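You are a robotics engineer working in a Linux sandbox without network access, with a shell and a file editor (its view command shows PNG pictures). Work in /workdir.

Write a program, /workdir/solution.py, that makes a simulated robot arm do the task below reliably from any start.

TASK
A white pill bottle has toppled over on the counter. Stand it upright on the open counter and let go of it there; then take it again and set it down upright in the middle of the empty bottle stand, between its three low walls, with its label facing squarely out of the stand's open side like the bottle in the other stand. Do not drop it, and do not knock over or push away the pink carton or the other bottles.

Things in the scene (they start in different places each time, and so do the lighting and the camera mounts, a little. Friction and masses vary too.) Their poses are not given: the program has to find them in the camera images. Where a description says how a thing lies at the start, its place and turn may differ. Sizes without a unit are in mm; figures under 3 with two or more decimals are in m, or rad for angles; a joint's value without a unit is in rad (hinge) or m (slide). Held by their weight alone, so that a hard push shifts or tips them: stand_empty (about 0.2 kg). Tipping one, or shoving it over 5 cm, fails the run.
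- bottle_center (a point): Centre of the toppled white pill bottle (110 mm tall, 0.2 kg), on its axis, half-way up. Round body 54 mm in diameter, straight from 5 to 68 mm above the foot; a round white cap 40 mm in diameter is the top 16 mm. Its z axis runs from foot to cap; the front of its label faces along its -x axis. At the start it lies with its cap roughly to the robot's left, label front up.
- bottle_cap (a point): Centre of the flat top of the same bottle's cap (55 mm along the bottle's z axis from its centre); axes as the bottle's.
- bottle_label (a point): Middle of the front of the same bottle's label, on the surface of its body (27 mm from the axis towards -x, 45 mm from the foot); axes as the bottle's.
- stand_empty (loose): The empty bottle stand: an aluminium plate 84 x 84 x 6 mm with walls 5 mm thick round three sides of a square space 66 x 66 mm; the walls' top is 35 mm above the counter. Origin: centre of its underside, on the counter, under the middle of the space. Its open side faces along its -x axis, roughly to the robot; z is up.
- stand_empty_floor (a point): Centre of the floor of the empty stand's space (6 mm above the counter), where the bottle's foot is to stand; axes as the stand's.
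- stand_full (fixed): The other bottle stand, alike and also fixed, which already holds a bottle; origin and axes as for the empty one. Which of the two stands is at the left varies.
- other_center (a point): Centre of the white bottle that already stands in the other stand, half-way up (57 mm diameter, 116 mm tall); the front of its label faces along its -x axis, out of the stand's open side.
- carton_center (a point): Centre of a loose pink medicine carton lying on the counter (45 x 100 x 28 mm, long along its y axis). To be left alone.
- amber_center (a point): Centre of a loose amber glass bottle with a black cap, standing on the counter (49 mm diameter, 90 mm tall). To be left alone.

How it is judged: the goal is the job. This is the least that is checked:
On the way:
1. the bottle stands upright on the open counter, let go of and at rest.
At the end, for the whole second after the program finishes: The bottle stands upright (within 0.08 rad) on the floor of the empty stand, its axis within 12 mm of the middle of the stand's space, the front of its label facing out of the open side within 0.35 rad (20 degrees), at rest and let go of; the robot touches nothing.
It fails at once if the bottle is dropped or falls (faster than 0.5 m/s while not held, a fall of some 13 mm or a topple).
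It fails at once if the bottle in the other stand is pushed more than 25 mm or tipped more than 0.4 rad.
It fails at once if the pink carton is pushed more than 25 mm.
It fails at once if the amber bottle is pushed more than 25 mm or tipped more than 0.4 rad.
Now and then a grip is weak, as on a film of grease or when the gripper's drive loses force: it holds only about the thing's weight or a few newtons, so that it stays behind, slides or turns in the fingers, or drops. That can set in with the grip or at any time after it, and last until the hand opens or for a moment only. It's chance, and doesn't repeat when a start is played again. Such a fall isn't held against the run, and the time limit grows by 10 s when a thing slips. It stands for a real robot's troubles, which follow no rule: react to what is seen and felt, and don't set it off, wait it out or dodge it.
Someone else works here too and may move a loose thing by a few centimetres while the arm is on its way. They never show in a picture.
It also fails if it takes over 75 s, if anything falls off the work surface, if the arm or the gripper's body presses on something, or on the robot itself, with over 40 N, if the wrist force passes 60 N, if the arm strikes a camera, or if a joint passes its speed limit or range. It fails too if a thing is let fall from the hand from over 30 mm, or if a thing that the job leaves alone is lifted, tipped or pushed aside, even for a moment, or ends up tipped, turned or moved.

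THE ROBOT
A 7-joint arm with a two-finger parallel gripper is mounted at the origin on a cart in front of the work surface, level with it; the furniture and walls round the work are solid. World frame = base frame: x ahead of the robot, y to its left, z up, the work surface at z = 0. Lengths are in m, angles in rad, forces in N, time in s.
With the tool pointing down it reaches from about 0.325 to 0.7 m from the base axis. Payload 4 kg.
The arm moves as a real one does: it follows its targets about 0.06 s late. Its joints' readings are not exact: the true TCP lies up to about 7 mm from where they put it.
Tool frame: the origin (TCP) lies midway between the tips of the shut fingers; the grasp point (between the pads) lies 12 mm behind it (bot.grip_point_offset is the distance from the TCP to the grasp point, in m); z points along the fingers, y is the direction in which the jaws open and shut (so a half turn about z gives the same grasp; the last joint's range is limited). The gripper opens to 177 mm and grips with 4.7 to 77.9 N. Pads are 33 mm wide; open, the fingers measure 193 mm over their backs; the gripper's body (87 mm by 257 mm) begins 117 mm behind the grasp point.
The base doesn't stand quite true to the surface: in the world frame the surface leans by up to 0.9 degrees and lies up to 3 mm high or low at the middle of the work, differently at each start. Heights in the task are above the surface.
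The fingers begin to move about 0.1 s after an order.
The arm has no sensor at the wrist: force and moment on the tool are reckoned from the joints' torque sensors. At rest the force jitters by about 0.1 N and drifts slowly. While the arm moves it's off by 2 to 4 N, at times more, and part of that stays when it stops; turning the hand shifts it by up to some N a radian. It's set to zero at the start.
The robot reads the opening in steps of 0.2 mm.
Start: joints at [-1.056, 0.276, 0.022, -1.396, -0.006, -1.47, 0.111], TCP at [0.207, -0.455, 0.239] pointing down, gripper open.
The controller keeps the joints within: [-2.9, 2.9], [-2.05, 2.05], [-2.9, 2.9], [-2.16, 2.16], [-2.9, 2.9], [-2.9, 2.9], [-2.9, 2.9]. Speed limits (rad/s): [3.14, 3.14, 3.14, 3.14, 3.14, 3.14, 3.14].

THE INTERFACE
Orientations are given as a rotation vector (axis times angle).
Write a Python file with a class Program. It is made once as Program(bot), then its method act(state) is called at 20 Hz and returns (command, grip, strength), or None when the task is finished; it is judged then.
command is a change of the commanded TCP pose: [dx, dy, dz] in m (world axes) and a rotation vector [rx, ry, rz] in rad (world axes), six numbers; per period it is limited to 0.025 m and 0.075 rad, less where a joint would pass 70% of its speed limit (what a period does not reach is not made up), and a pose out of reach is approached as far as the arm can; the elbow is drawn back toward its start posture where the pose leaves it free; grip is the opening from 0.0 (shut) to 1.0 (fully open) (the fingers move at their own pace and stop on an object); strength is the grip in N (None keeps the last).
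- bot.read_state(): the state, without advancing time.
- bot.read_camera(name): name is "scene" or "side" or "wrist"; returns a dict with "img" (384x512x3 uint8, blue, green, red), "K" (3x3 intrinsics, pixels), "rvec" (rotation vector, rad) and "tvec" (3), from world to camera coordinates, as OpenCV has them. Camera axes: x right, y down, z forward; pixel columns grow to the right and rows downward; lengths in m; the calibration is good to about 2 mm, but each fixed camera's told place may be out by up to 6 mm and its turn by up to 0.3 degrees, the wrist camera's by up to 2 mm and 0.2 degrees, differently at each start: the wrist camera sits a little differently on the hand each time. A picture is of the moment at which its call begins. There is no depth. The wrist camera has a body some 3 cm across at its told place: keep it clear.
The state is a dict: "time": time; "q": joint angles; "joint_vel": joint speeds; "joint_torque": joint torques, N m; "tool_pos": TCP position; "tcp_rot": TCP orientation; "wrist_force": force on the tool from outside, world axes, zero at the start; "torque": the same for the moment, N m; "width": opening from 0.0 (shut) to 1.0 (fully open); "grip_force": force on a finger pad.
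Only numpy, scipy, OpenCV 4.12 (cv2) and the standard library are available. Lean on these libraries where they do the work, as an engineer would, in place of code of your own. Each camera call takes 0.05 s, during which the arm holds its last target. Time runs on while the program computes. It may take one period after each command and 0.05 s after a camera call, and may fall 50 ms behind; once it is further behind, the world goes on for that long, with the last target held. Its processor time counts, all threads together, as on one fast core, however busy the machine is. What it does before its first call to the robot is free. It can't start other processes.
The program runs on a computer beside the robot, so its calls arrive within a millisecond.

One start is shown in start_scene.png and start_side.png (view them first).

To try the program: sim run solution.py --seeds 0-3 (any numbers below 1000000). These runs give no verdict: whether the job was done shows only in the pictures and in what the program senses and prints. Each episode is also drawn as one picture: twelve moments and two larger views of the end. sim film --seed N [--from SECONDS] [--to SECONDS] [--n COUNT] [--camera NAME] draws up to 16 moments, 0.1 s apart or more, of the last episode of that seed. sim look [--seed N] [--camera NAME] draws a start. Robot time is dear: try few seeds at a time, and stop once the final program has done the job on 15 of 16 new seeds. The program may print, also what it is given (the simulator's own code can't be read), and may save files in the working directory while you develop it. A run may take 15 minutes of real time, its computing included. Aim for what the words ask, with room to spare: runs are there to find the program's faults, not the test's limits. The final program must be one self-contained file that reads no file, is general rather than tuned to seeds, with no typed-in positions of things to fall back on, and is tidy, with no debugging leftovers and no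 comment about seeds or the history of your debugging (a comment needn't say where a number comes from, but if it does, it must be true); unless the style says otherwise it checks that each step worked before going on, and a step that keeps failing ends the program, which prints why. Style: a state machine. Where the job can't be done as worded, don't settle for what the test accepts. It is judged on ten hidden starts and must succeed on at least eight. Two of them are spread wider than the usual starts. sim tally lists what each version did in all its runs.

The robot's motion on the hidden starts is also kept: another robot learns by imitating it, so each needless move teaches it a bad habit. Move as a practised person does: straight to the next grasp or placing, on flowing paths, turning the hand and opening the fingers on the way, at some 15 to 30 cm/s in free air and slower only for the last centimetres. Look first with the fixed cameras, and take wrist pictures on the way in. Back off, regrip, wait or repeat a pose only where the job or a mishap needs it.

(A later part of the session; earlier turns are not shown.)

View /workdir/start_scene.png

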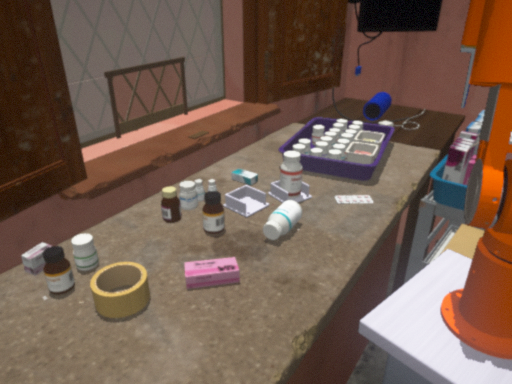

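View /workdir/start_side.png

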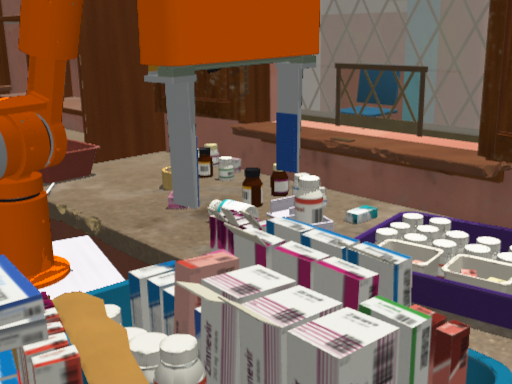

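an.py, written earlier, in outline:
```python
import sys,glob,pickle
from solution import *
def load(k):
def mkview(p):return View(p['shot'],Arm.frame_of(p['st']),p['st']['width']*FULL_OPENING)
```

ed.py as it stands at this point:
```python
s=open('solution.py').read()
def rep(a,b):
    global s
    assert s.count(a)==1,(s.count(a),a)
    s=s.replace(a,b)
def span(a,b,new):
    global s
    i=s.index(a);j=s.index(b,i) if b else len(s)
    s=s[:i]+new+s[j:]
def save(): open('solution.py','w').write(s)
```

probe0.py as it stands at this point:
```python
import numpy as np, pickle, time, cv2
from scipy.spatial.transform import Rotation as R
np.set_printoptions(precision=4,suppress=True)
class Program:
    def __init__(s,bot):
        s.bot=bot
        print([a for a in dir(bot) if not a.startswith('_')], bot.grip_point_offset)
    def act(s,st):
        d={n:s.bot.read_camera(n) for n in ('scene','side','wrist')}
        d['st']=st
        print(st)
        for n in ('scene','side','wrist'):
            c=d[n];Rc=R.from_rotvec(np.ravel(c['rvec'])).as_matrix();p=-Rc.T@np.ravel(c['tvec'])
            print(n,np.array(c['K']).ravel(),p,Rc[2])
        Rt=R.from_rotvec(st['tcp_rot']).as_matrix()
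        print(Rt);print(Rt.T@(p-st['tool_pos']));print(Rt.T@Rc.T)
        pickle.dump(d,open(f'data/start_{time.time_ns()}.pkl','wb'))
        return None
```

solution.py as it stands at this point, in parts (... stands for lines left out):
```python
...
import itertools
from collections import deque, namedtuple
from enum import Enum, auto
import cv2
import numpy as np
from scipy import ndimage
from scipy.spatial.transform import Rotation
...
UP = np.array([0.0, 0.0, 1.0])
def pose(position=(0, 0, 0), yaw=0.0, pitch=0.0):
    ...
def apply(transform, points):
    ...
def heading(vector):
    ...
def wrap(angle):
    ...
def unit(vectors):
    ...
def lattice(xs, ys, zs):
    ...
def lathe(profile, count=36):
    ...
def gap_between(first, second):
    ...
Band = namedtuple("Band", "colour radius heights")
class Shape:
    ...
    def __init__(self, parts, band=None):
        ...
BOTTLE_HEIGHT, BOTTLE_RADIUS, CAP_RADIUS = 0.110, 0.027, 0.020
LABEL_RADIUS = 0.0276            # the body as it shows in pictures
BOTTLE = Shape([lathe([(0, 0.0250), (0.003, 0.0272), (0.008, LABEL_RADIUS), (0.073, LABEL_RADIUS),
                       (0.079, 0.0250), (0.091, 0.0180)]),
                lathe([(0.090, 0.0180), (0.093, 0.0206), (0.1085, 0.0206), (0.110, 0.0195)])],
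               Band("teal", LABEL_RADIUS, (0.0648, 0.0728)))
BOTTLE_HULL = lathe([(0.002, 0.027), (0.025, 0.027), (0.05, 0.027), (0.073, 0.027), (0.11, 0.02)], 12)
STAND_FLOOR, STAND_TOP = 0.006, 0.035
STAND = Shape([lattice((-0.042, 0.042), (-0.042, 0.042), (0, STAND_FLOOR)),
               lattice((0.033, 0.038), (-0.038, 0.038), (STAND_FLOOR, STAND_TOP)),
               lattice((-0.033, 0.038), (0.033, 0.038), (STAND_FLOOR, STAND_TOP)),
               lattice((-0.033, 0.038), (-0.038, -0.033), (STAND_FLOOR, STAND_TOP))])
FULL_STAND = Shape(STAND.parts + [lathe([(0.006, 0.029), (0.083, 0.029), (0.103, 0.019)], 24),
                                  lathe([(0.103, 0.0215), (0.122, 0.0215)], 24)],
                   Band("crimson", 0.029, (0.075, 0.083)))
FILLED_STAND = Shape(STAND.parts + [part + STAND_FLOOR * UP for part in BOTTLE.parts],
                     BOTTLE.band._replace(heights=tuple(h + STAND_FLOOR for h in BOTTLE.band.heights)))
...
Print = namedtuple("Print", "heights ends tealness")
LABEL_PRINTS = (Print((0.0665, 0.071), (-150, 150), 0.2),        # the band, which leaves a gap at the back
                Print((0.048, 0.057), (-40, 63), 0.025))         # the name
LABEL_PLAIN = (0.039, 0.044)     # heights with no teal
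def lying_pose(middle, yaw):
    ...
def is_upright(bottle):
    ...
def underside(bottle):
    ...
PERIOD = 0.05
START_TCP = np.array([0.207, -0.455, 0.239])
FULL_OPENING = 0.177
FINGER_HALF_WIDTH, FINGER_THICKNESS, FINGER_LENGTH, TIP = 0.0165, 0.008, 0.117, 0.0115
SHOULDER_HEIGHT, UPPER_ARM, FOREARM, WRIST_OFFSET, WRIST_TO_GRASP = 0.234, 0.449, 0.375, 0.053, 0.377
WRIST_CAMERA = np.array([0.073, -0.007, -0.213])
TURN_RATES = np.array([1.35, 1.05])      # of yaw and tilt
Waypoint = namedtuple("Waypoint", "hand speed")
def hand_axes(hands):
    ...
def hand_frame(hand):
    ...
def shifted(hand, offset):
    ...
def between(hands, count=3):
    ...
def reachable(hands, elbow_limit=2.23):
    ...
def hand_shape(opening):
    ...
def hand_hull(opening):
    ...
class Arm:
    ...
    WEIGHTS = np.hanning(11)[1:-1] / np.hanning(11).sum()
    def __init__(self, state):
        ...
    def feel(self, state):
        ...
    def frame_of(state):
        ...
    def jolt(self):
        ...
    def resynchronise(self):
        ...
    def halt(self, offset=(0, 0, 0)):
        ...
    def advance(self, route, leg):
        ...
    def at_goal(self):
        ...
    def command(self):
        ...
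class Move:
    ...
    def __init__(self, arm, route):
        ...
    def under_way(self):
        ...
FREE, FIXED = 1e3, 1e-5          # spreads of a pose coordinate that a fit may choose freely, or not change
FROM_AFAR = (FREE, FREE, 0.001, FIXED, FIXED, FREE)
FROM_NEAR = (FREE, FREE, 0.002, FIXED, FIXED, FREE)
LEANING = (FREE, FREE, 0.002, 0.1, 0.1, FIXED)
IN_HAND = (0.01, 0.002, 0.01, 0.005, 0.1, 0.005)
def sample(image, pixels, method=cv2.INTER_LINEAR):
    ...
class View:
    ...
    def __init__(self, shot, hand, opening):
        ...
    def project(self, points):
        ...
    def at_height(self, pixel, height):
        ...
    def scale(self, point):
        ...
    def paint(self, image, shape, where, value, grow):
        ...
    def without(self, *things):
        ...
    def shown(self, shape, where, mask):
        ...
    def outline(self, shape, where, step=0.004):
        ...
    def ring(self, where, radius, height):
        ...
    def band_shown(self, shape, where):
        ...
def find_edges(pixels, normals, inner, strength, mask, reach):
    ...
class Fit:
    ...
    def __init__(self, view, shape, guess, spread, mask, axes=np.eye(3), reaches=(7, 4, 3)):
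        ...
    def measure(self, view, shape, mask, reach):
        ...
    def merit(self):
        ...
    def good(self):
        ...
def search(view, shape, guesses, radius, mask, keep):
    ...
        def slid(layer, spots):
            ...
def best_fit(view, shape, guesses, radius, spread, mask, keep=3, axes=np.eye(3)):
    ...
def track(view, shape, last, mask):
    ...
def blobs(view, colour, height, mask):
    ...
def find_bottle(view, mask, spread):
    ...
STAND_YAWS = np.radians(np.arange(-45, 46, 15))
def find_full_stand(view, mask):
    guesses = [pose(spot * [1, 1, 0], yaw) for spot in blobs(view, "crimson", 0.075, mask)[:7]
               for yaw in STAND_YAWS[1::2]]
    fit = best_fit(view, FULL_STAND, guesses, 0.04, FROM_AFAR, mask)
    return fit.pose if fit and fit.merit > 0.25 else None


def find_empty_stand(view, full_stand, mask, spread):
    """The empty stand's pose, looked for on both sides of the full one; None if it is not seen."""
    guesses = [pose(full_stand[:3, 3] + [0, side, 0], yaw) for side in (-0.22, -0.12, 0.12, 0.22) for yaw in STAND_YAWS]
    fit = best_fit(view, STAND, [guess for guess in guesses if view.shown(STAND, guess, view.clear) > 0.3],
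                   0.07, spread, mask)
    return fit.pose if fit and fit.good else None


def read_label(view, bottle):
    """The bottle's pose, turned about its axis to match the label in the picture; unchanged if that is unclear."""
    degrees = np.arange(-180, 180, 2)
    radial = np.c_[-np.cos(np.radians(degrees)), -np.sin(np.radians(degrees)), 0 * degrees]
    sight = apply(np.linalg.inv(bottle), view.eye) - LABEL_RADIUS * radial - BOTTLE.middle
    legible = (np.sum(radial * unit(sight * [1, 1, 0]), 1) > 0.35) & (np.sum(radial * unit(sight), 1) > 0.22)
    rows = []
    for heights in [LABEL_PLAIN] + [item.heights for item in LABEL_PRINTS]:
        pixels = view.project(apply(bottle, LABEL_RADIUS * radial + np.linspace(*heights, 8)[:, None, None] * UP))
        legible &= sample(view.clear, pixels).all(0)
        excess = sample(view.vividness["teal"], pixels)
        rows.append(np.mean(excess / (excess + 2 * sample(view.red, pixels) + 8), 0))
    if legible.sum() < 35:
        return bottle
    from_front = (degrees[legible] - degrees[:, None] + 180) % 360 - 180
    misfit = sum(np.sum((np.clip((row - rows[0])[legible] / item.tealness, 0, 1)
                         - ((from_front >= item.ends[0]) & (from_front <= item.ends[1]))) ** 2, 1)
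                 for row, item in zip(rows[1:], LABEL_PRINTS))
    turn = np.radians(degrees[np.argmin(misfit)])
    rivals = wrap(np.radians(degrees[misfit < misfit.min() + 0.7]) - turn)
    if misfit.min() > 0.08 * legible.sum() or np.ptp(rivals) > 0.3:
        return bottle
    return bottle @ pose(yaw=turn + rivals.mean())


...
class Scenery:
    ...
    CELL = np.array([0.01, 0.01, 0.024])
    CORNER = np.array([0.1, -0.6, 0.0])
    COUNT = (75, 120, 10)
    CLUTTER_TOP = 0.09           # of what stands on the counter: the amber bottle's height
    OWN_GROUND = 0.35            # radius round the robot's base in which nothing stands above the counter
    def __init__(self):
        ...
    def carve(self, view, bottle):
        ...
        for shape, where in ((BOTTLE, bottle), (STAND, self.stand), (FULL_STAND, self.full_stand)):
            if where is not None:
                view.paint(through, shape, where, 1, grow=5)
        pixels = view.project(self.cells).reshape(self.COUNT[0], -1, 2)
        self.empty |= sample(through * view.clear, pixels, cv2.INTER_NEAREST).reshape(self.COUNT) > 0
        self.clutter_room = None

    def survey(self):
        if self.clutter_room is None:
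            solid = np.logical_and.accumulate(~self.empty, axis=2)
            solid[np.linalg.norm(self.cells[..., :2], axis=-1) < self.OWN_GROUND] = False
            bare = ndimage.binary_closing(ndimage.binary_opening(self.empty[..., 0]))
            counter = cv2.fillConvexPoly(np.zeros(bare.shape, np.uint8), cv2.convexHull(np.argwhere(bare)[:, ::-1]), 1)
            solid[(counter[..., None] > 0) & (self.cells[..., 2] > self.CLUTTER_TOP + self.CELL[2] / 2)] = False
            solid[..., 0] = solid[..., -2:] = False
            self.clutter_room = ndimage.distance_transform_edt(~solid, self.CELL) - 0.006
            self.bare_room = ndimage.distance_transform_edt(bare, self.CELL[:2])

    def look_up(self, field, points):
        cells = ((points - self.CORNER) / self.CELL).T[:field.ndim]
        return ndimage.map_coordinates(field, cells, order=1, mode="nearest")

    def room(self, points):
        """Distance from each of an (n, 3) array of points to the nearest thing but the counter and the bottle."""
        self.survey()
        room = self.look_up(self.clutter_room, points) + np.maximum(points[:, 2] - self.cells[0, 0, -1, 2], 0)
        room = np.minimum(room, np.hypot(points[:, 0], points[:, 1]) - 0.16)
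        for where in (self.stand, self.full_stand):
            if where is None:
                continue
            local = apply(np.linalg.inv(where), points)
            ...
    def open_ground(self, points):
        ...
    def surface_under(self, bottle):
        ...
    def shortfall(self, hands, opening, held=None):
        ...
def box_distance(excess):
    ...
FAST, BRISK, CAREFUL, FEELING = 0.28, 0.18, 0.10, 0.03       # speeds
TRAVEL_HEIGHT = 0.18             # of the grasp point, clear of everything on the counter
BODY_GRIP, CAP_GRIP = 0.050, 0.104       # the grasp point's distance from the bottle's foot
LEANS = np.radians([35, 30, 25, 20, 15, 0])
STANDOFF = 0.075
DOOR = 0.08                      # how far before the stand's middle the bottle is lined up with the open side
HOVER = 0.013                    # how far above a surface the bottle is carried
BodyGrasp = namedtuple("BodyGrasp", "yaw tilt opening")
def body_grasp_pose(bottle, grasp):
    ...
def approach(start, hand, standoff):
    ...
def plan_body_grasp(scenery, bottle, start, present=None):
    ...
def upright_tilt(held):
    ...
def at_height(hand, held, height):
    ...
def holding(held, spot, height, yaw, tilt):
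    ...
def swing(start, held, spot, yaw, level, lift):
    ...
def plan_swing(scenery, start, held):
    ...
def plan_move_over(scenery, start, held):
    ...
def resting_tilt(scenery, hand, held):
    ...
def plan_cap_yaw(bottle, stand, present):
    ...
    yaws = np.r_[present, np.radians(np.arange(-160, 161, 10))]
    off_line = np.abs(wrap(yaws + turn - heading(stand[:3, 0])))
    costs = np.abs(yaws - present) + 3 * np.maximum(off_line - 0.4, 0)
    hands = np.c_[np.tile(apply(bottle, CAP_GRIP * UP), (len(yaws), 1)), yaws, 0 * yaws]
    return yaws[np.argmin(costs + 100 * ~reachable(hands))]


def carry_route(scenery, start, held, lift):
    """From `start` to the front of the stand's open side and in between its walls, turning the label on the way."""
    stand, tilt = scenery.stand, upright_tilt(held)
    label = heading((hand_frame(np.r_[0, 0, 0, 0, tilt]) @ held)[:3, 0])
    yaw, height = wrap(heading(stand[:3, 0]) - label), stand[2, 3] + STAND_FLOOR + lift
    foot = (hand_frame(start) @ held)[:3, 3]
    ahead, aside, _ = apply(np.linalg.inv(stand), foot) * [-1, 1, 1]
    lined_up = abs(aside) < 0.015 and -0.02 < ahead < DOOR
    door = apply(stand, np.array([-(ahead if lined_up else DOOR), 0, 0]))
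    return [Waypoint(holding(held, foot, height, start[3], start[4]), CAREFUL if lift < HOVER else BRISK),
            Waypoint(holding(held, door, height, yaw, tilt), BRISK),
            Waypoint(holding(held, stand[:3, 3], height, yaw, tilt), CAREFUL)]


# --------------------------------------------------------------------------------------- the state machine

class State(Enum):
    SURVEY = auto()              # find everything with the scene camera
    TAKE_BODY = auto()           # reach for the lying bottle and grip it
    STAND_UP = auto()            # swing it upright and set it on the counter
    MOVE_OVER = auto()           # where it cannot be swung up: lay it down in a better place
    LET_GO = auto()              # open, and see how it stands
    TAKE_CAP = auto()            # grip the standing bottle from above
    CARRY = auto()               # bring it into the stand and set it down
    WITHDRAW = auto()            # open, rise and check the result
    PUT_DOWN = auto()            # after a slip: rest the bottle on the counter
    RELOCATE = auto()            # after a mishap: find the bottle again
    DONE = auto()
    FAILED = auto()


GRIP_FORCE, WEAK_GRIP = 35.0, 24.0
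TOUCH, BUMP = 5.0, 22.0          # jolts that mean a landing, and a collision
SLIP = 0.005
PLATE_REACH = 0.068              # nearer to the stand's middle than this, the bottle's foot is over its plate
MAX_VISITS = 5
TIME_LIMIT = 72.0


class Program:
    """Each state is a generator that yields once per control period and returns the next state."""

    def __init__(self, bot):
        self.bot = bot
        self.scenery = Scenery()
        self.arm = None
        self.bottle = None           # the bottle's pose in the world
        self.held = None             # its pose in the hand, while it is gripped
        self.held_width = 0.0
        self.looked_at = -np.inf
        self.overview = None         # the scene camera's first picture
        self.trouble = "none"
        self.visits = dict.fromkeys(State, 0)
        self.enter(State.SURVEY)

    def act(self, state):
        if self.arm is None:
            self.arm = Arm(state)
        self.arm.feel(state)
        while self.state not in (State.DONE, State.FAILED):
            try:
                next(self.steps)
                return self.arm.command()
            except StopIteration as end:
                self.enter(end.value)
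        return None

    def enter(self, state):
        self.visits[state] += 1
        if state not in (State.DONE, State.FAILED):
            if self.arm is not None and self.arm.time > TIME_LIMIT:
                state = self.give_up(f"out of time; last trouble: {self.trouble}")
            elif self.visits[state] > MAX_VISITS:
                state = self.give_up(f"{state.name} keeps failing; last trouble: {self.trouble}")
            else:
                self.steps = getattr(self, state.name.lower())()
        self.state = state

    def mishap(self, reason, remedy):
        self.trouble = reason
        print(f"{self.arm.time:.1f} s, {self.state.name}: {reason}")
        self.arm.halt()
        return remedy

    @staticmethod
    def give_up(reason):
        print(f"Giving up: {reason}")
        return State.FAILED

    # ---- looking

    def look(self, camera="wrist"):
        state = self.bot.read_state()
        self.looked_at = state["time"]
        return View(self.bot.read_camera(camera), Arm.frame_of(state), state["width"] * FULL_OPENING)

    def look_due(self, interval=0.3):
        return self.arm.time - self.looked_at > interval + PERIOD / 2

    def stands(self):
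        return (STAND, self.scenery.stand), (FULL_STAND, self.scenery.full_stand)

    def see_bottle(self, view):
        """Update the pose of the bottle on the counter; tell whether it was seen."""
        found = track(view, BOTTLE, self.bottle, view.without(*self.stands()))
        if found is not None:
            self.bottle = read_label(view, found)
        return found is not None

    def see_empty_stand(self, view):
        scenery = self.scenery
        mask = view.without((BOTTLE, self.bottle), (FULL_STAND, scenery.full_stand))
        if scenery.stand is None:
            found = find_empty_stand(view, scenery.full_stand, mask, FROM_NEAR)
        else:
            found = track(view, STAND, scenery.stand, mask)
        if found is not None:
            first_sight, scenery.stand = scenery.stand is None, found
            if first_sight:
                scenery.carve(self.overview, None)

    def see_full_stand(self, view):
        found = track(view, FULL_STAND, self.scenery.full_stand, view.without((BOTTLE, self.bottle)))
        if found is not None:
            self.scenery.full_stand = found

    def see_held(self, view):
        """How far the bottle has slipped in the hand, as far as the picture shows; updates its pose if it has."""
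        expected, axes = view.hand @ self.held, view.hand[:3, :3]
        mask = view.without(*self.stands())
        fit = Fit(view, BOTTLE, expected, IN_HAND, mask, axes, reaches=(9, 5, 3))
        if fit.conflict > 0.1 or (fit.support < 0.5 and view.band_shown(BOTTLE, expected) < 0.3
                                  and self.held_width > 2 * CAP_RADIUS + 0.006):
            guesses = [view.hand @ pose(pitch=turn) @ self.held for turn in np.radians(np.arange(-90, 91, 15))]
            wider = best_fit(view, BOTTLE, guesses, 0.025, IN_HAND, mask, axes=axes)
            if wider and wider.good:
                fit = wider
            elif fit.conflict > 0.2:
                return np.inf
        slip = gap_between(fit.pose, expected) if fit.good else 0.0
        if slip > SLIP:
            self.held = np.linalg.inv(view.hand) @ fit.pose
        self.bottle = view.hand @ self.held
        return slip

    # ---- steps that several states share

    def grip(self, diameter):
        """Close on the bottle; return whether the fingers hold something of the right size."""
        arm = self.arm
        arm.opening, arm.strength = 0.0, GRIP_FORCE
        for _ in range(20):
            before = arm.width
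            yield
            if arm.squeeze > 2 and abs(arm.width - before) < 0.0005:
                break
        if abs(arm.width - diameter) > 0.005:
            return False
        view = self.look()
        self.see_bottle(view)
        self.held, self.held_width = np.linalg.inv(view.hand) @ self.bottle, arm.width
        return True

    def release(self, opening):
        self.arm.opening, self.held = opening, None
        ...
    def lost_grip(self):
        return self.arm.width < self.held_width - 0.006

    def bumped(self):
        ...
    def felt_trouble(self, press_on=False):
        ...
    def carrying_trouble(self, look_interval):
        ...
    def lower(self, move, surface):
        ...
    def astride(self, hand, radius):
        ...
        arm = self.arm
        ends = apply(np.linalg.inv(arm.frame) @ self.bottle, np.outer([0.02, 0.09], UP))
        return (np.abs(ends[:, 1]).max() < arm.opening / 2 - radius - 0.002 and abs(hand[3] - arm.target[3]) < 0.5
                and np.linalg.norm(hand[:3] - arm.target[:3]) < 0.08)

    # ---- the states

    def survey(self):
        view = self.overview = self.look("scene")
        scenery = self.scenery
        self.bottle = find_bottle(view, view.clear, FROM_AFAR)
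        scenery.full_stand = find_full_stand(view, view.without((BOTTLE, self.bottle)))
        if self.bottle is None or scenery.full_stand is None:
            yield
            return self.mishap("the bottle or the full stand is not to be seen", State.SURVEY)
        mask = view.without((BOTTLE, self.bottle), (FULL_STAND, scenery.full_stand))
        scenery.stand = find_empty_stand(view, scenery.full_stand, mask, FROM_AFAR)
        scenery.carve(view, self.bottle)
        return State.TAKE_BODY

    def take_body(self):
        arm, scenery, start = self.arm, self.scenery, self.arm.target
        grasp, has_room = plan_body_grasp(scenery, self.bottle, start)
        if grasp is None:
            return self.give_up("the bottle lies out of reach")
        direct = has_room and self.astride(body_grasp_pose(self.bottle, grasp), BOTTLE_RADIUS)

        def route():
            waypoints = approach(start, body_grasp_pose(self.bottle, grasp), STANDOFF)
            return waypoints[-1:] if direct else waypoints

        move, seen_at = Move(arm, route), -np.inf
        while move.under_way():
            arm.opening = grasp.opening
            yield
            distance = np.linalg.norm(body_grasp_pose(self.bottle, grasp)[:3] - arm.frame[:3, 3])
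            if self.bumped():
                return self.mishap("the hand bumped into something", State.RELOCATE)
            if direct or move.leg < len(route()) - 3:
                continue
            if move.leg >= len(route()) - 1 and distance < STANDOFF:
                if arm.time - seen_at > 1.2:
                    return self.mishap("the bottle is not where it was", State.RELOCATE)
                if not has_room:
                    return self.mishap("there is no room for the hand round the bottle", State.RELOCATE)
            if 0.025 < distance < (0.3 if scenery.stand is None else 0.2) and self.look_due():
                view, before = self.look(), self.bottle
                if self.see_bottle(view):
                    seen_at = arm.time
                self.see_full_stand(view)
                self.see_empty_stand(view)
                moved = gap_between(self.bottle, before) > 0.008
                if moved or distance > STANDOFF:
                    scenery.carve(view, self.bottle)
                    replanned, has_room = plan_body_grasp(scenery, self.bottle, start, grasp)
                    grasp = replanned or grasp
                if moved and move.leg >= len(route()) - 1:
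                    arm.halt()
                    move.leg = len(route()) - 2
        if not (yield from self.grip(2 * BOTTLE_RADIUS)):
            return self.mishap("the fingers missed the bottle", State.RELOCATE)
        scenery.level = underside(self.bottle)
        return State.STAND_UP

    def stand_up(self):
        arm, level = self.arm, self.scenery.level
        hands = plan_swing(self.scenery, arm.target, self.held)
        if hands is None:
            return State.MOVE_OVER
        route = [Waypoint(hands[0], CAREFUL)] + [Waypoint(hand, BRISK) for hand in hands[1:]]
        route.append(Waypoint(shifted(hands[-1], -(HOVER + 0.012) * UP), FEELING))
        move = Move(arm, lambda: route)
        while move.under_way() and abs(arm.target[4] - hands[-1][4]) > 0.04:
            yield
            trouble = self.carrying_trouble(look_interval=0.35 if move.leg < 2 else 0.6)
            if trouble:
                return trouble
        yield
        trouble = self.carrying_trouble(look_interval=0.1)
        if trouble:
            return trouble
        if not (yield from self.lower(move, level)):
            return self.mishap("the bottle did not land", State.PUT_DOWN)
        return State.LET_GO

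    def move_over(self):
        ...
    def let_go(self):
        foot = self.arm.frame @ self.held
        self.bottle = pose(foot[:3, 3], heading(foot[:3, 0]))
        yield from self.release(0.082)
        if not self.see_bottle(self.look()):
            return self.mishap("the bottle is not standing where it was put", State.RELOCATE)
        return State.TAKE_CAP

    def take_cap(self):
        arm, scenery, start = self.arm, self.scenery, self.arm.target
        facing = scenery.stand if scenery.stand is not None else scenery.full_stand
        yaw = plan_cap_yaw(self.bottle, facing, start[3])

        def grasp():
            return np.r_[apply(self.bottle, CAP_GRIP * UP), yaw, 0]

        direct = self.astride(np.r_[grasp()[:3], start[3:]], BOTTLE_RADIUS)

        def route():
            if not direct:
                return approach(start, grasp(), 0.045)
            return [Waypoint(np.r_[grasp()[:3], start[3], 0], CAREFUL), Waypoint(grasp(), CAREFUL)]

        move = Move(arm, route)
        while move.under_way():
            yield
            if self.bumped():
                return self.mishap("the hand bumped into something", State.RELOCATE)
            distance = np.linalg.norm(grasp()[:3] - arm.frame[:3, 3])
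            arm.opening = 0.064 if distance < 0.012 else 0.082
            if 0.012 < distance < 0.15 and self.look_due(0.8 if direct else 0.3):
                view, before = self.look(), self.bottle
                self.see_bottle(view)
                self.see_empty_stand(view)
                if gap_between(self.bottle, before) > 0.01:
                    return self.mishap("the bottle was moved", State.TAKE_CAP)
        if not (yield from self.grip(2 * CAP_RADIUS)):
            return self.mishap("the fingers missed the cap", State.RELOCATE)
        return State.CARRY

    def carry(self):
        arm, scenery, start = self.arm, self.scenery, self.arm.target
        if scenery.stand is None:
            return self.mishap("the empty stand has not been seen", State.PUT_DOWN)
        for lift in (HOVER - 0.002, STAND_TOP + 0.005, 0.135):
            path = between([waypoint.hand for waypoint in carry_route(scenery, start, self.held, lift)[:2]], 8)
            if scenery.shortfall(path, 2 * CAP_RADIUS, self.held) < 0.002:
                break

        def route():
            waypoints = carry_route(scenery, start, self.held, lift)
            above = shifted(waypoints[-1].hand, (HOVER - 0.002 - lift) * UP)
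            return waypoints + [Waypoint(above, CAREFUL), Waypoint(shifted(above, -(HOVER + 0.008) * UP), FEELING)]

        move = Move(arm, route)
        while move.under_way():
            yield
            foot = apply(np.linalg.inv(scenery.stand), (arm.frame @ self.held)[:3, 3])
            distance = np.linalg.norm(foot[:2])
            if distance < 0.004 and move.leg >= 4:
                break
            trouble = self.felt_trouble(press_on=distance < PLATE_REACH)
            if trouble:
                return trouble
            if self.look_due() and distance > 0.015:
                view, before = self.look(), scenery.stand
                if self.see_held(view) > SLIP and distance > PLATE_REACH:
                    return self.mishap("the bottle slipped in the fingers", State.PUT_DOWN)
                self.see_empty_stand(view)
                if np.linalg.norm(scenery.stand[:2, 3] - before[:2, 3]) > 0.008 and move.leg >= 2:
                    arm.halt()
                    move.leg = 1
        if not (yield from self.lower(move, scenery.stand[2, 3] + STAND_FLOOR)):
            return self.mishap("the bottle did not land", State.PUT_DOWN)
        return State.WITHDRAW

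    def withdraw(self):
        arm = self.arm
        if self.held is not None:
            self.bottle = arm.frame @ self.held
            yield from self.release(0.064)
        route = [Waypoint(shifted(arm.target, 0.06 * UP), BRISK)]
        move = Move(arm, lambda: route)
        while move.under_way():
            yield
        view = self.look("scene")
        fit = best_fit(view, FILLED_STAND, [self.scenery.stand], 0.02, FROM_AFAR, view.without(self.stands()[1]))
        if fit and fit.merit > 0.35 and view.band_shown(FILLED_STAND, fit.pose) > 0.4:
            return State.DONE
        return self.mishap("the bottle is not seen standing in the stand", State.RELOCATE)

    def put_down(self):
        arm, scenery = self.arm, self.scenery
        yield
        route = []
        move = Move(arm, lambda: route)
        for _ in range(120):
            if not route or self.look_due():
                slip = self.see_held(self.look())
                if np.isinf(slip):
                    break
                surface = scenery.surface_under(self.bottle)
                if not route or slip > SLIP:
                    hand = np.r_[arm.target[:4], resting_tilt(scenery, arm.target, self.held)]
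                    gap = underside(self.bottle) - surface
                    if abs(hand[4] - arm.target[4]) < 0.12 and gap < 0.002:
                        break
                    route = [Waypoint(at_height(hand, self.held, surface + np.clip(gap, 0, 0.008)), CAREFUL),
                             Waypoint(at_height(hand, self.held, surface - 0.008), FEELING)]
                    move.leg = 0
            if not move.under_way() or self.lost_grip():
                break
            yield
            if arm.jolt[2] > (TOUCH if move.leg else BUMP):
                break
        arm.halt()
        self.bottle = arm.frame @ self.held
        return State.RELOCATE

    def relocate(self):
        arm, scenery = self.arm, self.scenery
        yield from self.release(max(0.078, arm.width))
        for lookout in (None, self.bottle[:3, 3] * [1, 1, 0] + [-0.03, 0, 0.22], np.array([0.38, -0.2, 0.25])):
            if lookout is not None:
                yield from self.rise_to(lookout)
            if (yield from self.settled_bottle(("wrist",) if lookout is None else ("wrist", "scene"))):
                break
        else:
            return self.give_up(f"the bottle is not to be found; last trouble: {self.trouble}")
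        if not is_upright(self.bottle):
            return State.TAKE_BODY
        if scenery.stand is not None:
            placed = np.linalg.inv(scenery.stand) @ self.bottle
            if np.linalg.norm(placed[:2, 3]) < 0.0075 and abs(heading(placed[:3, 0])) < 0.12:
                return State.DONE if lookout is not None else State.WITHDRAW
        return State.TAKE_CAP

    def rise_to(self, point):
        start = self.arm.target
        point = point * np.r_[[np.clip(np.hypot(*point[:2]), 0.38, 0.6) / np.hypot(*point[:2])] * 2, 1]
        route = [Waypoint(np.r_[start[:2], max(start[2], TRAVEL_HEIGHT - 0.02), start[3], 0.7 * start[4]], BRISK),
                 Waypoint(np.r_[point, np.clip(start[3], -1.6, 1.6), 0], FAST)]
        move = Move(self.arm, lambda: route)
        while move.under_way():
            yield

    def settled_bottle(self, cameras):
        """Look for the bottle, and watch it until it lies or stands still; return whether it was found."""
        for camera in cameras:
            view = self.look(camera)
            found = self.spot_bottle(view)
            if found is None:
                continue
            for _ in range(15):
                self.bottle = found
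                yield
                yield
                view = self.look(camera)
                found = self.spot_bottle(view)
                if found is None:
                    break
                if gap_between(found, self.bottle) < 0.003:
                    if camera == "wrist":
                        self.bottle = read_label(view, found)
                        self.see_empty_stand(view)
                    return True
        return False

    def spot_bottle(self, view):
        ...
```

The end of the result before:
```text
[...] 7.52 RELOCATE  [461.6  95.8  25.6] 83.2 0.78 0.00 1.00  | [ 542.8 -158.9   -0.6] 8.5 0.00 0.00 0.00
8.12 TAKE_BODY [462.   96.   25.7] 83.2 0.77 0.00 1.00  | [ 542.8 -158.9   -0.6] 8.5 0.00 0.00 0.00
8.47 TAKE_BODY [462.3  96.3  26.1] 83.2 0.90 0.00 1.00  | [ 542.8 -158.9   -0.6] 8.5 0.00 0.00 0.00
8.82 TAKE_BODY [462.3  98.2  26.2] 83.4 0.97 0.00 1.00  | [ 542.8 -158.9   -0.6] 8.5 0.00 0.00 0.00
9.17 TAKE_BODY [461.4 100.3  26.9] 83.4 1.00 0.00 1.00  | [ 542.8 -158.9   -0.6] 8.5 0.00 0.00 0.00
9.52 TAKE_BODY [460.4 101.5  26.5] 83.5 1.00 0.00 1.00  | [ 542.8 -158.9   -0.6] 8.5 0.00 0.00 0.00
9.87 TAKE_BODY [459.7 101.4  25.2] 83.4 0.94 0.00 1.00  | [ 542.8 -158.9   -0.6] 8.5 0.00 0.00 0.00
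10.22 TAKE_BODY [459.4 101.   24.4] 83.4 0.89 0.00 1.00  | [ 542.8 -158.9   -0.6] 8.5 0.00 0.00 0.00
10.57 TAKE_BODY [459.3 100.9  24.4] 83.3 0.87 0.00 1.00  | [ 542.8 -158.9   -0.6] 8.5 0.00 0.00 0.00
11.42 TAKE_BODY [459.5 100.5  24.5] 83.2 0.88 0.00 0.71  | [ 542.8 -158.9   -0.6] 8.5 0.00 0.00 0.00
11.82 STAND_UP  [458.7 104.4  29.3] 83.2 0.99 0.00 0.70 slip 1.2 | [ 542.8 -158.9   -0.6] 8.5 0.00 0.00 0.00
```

```bash
cd /workdir; cat > t16.py <<'E'
from an import *
import inspect
for f in sorted(glob.glob('data/r_*')):
    log,pics,_=pickle.load(open(f,'rb'));p=pics[-1]
    if p['state']!='WITHDRAW':continue
    v=mkview(p);a=p['after'];m=v.without((FULL_STAND,a['full']))
    fit=best_fit(v,FILLED_STAND,[a['stand']],.02,FROM_AFAR,m)
    b=Fit(v,BOTTLE,fit.pose@pose(STAND_FLOOR*UP),FROM_AFAR,v.without((FULL_STAND,a['full']),(STAND,fit.pose)),reaches=(3,3))
    bb=pose(b.pose[:3,3],heading(a['stand'][:3,0]));r=read_label(v,bb)
    p0=pics[0];v0=mkview(p0);b0=p0['after']['bottle'];r0=read_label(v0,b0)
    print(f[-15:-9],'merit %.2f band %.2f | %.2f %.2f'%(fit.merit,v.band_shown(FILLED_STAND,fit.pose),b.support,b.seen),(np.linalg.inv(fit.pose)@b.pose)[:2,3]*1e3,'label','-' if r is bb else round(np.degrees(heading((np.linalg.inv(bb)@r)[:3,0]))),'| start','-' if r0 is b0 else round(np.degrees(heading((np.linalg.inv(b0)@r0)[:3,0]))))
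E
python3 t16.py
```

```text
714334 merit 0.91 band 0.94 | 0.82 0.43 [0.1 1.3] label 23 | start 11
811212 merit 0.92 band 0.99 | 0.89 0.55 [0.3 0.7] label 11 | start -
183184 merit 0.84 band 0.94 | 0.90 0.51 [0.4 0.8] label -1 | start -
185128 merit 0.76 band 0.98 | 0.57 0.52 [0.1 0.5] label -1 | start -
193486 merit 0.89 band 0.92 | 0.81 0.52 [-0.7  1.1] label -4 | start -
252542 merit 0.45 band 0.95 | 0.47 0.53 [0.2 1.4] label -2 | start -
583348 merit 0.53 band 0.90 | 0.44 0.54 [0.8 2. ] label 0 | start -
654222 merit 0.63 band 1.00 | 0.47 0.54 [2.8 2.1] label 1 | start -
295192 merit 0.90 band 1.00 | 0.78 0.52 [ 1.  -1.5] label -2 | start 24
304112 merit 0.44 band 0.92 | 0.44 0.55 [0.7 1.5] label -1 | start -
434076 merit 0.63 band 1.00 | 0.47 0.54 [2.2 1.7] label 4 | start -
446987 merit 0.54 band 0.91 | 0.45 0.53 [0.9 2.3] label -1 | start -
552017 merit 0.77 band 0.92 | 0.81 0.52 [-1.5  1.1] label 1 | start 15
630129 merit 0.84 band 0.93 | 0.72 0.53 [0.2 0.7] label -2 | start 9
702062 merit 0.90 band 1.00 | 0.85 0.43 [0.2 1.9] label -1 | start 16
101538 merit 0.60 band 0.94 | 0.45 0.54 [-1.6  2.1] label -3 | start -
697845 merit 0.57 band 0.96 | 0.44 0.53 [-0.2  2.7] label -1 | start 28
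040543 merit 0.80 band 0.86 | 0.70 0.51 [-0.8  1.5] label -2 | start -
571174 merit 0.79 band 0.97 | 0.79 0.55 [-0.3  0. ] label -14 | start -
988204 merit 0.85 band 0.88 | 0.92 0.53 [-1.5  1.6] label - | start -
```

```bash
cd /workdir; python3 - <<'E'
from ed import *
# label reader
rep('''def read_label(view, bottle):
    """The bottle's pose, turned about its axis to match the label in the picture; unchanged if that is unclear."""''','''def read_label(view, bottle, mask):
    """The bottle's pose, turned about its axis to match the label in the picture; unchanged if that is unclear."""''')
rep('''        legible &= sample(view.clear, pixels).all(0)
''','''        legible &= sample(mask, pixels).all(0)
        if heights is LABEL_PLAIN:
            legible &= sample(view.white, pixels).mean(0) > 0.5
''')
rep("            self.bottle = read_label(view, found)\n        return found is not None","            self.bottle = read_label(view, found, view.clear)\n        return found is not None")
rep("                        self.bottle = read_label(view, found)\n","                        self.bottle = read_label(view, found, view.clear)\n")
rep('''    return fit.pose if fit and fit.merit > 0.25 else None''','''    return fit.pose if fit and fit.merit > 0.25 and view.band_shown(FULL_STAND, fit.pose) > 0.4 else None''')
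# in-hand check
span("    def see_held(self, view):","    # ---- steps that several",'''    def see_held(self, view):
        """Update the bottle's pose in the hand; return how far it has slipped since it was gripped."""
        expected, axes, mask = view.hand @ self.held, view.hand[:3, :3], view.without(*self.stands())
        fit = Fit(view, BOTTLE, expected, IN_HAND, mask, axes, reaches=(9, 5, 3))
        band_missed = self.held_width > 2 * CAP_RADIUS + 0.006 and view.band_shown(BOTTLE, expected) < 0.3
        if fit.conflict > 0.1 or (fit.support < 0.5 and band_missed):
            guesses = [view.hand @ pose(pitch=turn) @ self.held for turn in np.radians(np.arange(-90, 91, 15))]
            wider = best_fit(view, BOTTLE, guesses, 0.025, IN_HAND, mask, axes=axes)
            if wider and wider.good:
                fit = wider
            elif fit.conflict > 0.2:
                return np.inf
        seen = np.linalg.inv(view.hand) @ fit.pose if fit.good else self.held
        change = seen @ np.linalg.inv(self.gripped_as)
        slip = max(np.linalg.norm(change[:3, 3]), 0.06 * np.linalg.norm(seen[:3, 2] - self.gripped_as[:3, 2]))
        if slip > SLIP or (fit.support > 0.9 and fit.seen > 0.5):
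            self.held = seen
        self.bottle = view.hand @ self.held
        return slip

    def scene_mask(self, view):
        """The pixels in which neither the hand nor the full stand can hide the bottle."""
        full_stand = self.scenery.full_stand
        in_front = view.scale(full_stand[:3, 3]) > view.scale(self.bottle[:3, 3])
        return view.without((FULL_STAND, full_stand if in_front else None))

    def see_label_from_afar(self, view):
        """Update the standing bottle's turn from a scene picture, which shows its label where the wrist's does not."""
        fit = best_fit(view, BOTTLE, [self.bottle], 0.025, FROM_AFAR, view.without(*self.stands()))
        if fit and fit.conflict < 0.1 and view.band_shown(BOTTLE, fit.pose) > 0.3:
            labelled = read_label(view, fit.pose, self.scene_mask(view))
            self.bottle = pose(self.bottle[:3, 3], heading(labelled[:3, 0]))

''')
rep('''        self.held, self.held_width = np.linalg.inv(view.hand) @ self.bottle, arm.width''','''        self.held = self.gripped_as = np.linalg.inv(view.hand) @ self.bottle
        self.held_width = arm.width''')
rep('''        self.held_width = 0.0
''','''        self.gripped_as = None       # its pose in the hand when the fingers closed
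        self.held_width = 0.0
''')
rep("self.held_width - 0.006","self.held_width - 0.004")
rep("MAX_VISITS = 5","MAX_VISITS = 7")
# survey with a wrist fallback
span("    def survey(self):\n        view = self.overview","    def take_body",'''    def survey(self):
        scenery = self.scenery
        if self.overview is None:
            view = self.overview = self.look("scene")
        else:
            yield from self.rise_to(LOOKOUTS[self.visits[State.SURVEY] % len(LOOKOUTS)])
            view = self.look()
        if self.bottle is None:
            self.bottle = find_bottle(view, view.clear, FROM_AFAR)
        if scenery.full_stand is None:
            scenery.full_stand = find_full_stand(view, view.without((BOTTLE, self.bottle)))
        if self.bottle is None or scenery.full_stand is None:
            return self.mishap("the bottle or the full stand is not to be seen", State.SURVEY)
        mask = view.without((BOTTLE, self.bottle), (FULL_STAND, scenery.full_stand))
        scenery.stand = find_empty_stand(view, scenery.full_stand, mask, FROM_AFAR)
        scenery.carve(self.overview, self.bottle)
        return State.TAKE_BODY

''')
rep("SLIP = 0.005\n","SLIP = 0.005\nLOOKOUTS = np.array([[0.45, 0.08, 0.25], [0.42, -0.18, 0.25]])      # for the hand, together covering its reach\n")
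# first look once the bottle has left the counter
rep("            trouble = self.carrying_trouble(look_interval=0.35 if move.leg < 2 else 0.6)\n","            risen = arm.frame[2, 3] - start[2]\n            trouble = self.carrying_trouble(look_interval=0.3 if move.leg < 3 and risen > LIFT_OFF else 0.6)\n")
rep('''        arm, level = self.arm, self.scenery.level
        hands = plan_swing(self.scenery, arm.target, self.held)''','''        arm, level, start = self.arm, self.scenery.level, self.arm.target
        hands = plan_swing(self.scenery, start, self.held)''')
rep("SLIP = 0.005\n","SLIP = 0.005\nLIFT_OFF = 0.007                 # a rise of the hand after which a bottle left behind shows as a slip\n")
# carry
span("def carry_route(","# --------------------------------------------------------------------------------------- the state machine",'''def carry_route(stand, foot, start, held, lift):
    """Waypoints that lift the bottle from `foot`, turn its label while taking it to the stand's open side,
    and bring it in between the walls."""
    tilt = upright_tilt(held)
    label = heading((hand_frame(np.r_[0, 0, 0, 0, tilt]) @ held)[:3, 0])
    yaw, height = wrap(heading(stand[:3, 0]) - label), stand[2, 3] + STAND_FLOOR + lift
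    door = apply(stand, np.array([-way_in(stand, foot), 0, 0]))
    return [Waypoint(holding(held, foot, height, start[3], start[4]), CAREFUL if lift < HOVER else BRISK),
            Waypoint(holding(held, door, height, yaw, tilt), BRISK),
            Waypoint(holding(held, stand[:3, 3], height, yaw, tilt), CAREFUL)]


def way_in(stand, foot):
    """How far before the stand's middle the straight way in begins: DOOR, or less if the bottle is already on it."""
    along, aside, _ = apply(np.linalg.inv(stand), foot)
    return -along if abs(aside) < 0.015 and -DOOR < along < 0.02 else DOOR


def plan_lift(scenery, foot, start, held):
    """The least height above the stand's floor at which the way to the stand is free."""
    for lift in (HOVER - 0.002, STAND_TOP + 0.005, 0.135):
        path = between([waypoint.hand for waypoint in carry_route(scenery.stand, foot, start, held, lift)[:2]], 8)
        if way_in(scenery.stand, foot) < DOOR or scenery.shortfall(path, 2 * CAP_RADIUS, held) < 0.002:
            break
    return lift


''')
span("    def carry(self):","    def put_down(self):",'''    def carry(self):
        arm, scenery, start, foot = self.arm, self.scenery, self.arm.target, self.bottle[:3, 3]
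        if scenery.stand is None:
            return self.mishap("the empty stand has not been seen", State.PUT_DOWN)
        lift = plan_lift(scenery, foot, start, self.held)

        def route():
            waypoints = carry_route(scenery.stand, foot, start, self.held, lift)
            above = shifted(waypoints[-1].hand, (HOVER - 0.002 - lift) * UP)
            return waypoints + [Waypoint(above, CAREFUL), Waypoint(shifted(above, -(HOVER + 0.008) * UP), FEELING)]

        move = Move(arm, route)
        while move.under_way():
            yield
            distance = np.linalg.norm((arm.frame @ self.held)[:2, 3] - scenery.stand[:2, 3])
            if distance < 0.004 and move.leg >= 4:
                break
            trouble = self.felt_trouble(press_on=self.over_plate())
            if trouble:
                return trouble
            if distance > 0.015 and self.look_due(0.3 if arm.frame[2, 3] - start[2] > LIFT_OFF else 0.6):
                view, before = self.look(), scenery.stand
                slip = self.see_held(view)
                if np.isinf(slip) or (slip > SLIP and not self.over_plate()):
                    return self.mishap("the bottle slipped in the fingers", State.PUT_DOWN)
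                self.see_empty_stand(view)
                if np.linalg.norm(scenery.stand[:2, 3] - before[:2, 3]) > 0.008 and move.leg >= 2:
                    arm.halt()
                    move.leg = 1
        if not (yield from self.lower(move, scenery.stand[2, 3] + STAND_FLOOR)):
            return self.mishap("the bottle did not land", State.PUT_DOWN)
        return State.WITHDRAW

    def over_plate(self):
        """Whether the held bottle is in the air over the stand's plate, so that its middle is the place to rest it."""
        foot = apply(np.linalg.inv(self.scenery.stand), (self.arm.frame @ self.held)[:3, 3])
        return np.linalg.norm(foot[:2]) < PLATE_REACH and foot[2] > STAND_FLOOR + 0.003

    def withdraw(self):
        arm, stand = self.arm, self.scenery.stand
        if self.held is not None:
            bottle = arm.frame @ self.held
            self.bottle = pose(bottle[:3, 3], heading(bottle[:3, 0]))
            yield from self.release(0.064)
        route = [Waypoint(np.r_[arm.target[:2], stand[2, 3] + TRAVEL_HEIGHT - 0.01, arm.target[3:]], BRISK)]
        move = Move(arm, lambda: route)
        while move.under_way():
            yield
        view = self.look("scene")
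        mask = view.without(self.stands()[1])
        both = best_fit(view, FILLED_STAND, [stand], 0.02, FROM_AFAR, mask)
        if not both or both.merit < 0.3 or view.band_shown(FILLED_STAND, both.pose) < 0.3:
            return self.mishap("the bottle is not seen standing in the stand", State.RELOCATE)
        bottle = pose(apply(both.pose, STAND_FLOOR * UP), heading(self.bottle[:3, 0]))
        bottle = Fit(view, BOTTLE, bottle, FROM_AFAR, mask * view.without((STAND, both.pose)), reaches=(3, 3)).pose
        plate = Fit(view, STAND, both.pose, FROM_AFAR, mask * view.without((BOTTLE, bottle)), reaches=(3, 3)).pose
        if np.linalg.norm(bottle[:2, 3] - plate[:2, 3]) > 0.009:
            return self.mishap("the bottle is off the middle of the stand", State.RELOCATE)
        label = heading(read_label(view, bottle, self.scene_mask(view))[:3, 0])
        if abs(wrap(label - heading(stand[:3, 0]))) > LABEL_TOLERANCE:
            self.bottle = pose(self.bottle[:3, 3], label)
            return self.mishap("the label is askew", State.TAKE_CAP)
        return State.DONE

''')
rep("SLIP = 0.005\n","SLIP = 0.005\nLABEL_TOLERANCE = 0.2\n")
span("    def put_down(self):","    def rise_to(",'''    def put_down(self):
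        arm, scenery = self.arm, self.scenery
        yield
        route = []
        move = Move(arm, lambda: route)
        for _ in range(120):
            if not route or self.look_due():
                slip = self.see_held(self.look())
                if np.isinf(slip):
                    break
                if not route or slip > SLIP:
                    self.gripped_as, surface = self.held, scenery.surface_under(self.bottle)
                    hand = np.r_[arm.target[:4], resting_tilt(scenery, arm.target, self.held)]
                    gap = underside(self.bottle) - surface
                    if abs(hand[4] - arm.target[4]) < 0.12 and gap < 0.002:
                        break
                    route = [Waypoint(at_height(hand, self.held, surface + np.clip(gap, 0, 0.008)), CAREFUL),
                             Waypoint(at_height(hand, self.held, surface - 0.008), FEELING)]
                    move.leg = 0
            if not move.under_way() or self.lost_grip():
                break
            yield
            if arm.jolt[2] > (TOUCH if move.leg and abs(arm.target[4] - arm.goal[4]) < 0.04 else BUMP):
                break
        arm.halt()
        self.bottle = arm.frame @ self.held
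        return State.RELOCATE

    def relocate(self):
        arm, scenery = self.arm, self.scenery
        yield from self.release(max(0.078, arm.width))
        for lookout in (None, self.bottle[:3, 3] * [1, 1, 0] + [-0.03, 0, 0.22], *LOOKOUTS):
            if lookout is not None:
                yield from self.rise_to(lookout)
            if (yield from self.settled_bottle(("wrist",) if lookout is None else ("wrist", "scene"))):
                break
        else:
            return self.give_up(f"the bottle is not to be found; last trouble: {self.trouble}")
        if not is_upright(self.bottle):
            return State.TAKE_BODY
        if scenery.stand is None:
            return State.FIND_STAND
        self.see_label_from_afar(self.look("scene"))
        placed = np.linalg.inv(scenery.stand) @ self.bottle
        if np.linalg.norm(placed[:2, 3]) < 0.0075 and abs(heading(placed[:3, 0])) < LABEL_TOLERANCE:
            return State.DONE if arm.target[2] > BOTTLE_HEIGHT + 0.045 else State.WITHDRAW
        return State.TAKE_CAP

    def find_stand(self):
        for side in (-0.12, 0.12):
            yield from self.rise_to(self.scenery.full_stand[:3, 3] + [-0.06, side, 0.22])
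            self.see_empty_stand(self.look())
            if self.scenery.stand is not None:
                return State.TAKE_CAP
        return self.give_up("the empty stand is not to be found")

''')
rep('''        if scenery.stand is None:
            return self.mishap("the empty stand has not been seen", State.PUT_DOWN)
''','')
rep('''        facing = scenery.stand if scenery.stand is not None else scenery.full_stand
        yaw = plan_cap_yaw(self.bottle, facing, start[3])''','''        if scenery.stand is None:
            return State.FIND_STAND
        yaw = plan_cap_yaw(self.bottle, scenery.stand, start[3])''')
rep('''        if scenery.stand is None:
            return State.FIND_STAND
        self.see_label_from_afar(self.look("scene"))
''','''        self.see_label_from_afar(self.look("scene"))
        if scenery.stand is None:
            return State.FIND_STAND
''')
rep('''        if not self.see_bottle(self.look()):
            return self.mishap("the bottle is not standing where it was put", State.RELOCATE)
''','''        view = self.look()
        if not self.see_bottle(view):
            return self.mishap("the bottle is not standing where it was put", State.RELOCATE)
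        self.see_empty_stand(view)
''')
rep("    DONE = auto()","    FIND_STAND = auto()          # if no picture has shown the empty stand: look for it from above\n    DONE = auto()")
save()
E
cat > t16.py <<'E'
from an import *
import types
for f in sorted(glob.glob('data/r_*')):
    log,pics,_=pickle.load(open(f,'rb'));p=pics[-1]
    if p['state']!='WITHDRAW':continue
    v=mkview(p);a=p['after'];mask=v.without((FULL_STAND,a['full']))
    P=Program(None);P.scenery.stand=a['stand'];P.scenery.full_stand=a['full'];P.bottle=pose(a['bottle'][:3,3],heading(a['stand'][:3,0]))
    both=best_fit(v,FILLED_STAND,[a['stand']],.02,FROM_AFAR,mask)
    b=pose(apply(both.pose,STAND_FLOOR*UP),heading(a['stand'][:3,0]))
    b=Fit(v,BOTTLE,b,FROM_AFAR,mask*v.without((STAND,both.pose)),reaches=(3,3)).pose
    pl=Fit(v,STAND,both.pose,FROM_AFAR,mask*v.without((BOTTLE,b)),reaches=(3,3)).pose
    r=read_label(v,b,P.scene_mask(v));b0=P.bottle;P.see_label_from_afar(v)
    print(f[-15:-9],'merit %.2f'%both.merit,(np.linalg.inv(pl)@b)[:2,3]*1e3,'label','-' if r is b else round(np.degrees(heading((np.linalg.inv(b)@r)[:3,0]))),round(np.degrees(heading((np.linalg.inv(b0)@P.bottle)[:3,0])),1))
E
python3 t16.py; sed -i "s/^        print(.*//; s/^            print(.*/            pass/" probe0.py; sim run probe0.py --seeds 100-123 | tail -1
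```

```text
714334 merit 0.91 [0.4 2. ] label 23 23.0
811212 merit 0.92 [0.3 1.6] label 11 11.0
183184 merit 0.84 [1.  1.3] label -1 -1.0
185128 merit 0.76 [0.2 0.8] label -1 -1.0
193486 merit 0.89 [-1.1  2.3] label -4 -4.0
252542 merit 0.45 [0.1 2.4] label -2 -1.0
583348 merit 0.53 [0.6 3.2] label 0 0.0
654222 merit 0.63 [3.  2.1] label 1 2.0
295192 merit 0.90 [ 1.3 -2.2] label -2 -2.0
304112 merit 0.44 [0.9 1.1] label -3 -1.0
434076 merit 0.63 [2.4 1.7] label 4 5.0
446987 merit 0.54 [0.7 3.7] label -1 0.0
552017 merit 0.77 [-3.1  1.9] label 0 -1.0
630129 merit 0.84 [0.7 1.3] label -2 -1.0
702062 merit 0.90 [0.2 2.8] label -1 -1.0
101538 merit 0.60 [-1.9  3.3] label -3 -3.0
697845 merit 0.57 [-1.3  3.1] label -3 -1.0
040543 merit 0.80 [-1.1  2.8] label -2 -3.0
571174 merit 0.79 [-0.3  0.1] label -14 -14.0
988204 merit 0.85 [-2.4  2.4] label - -0.0
24 run
```

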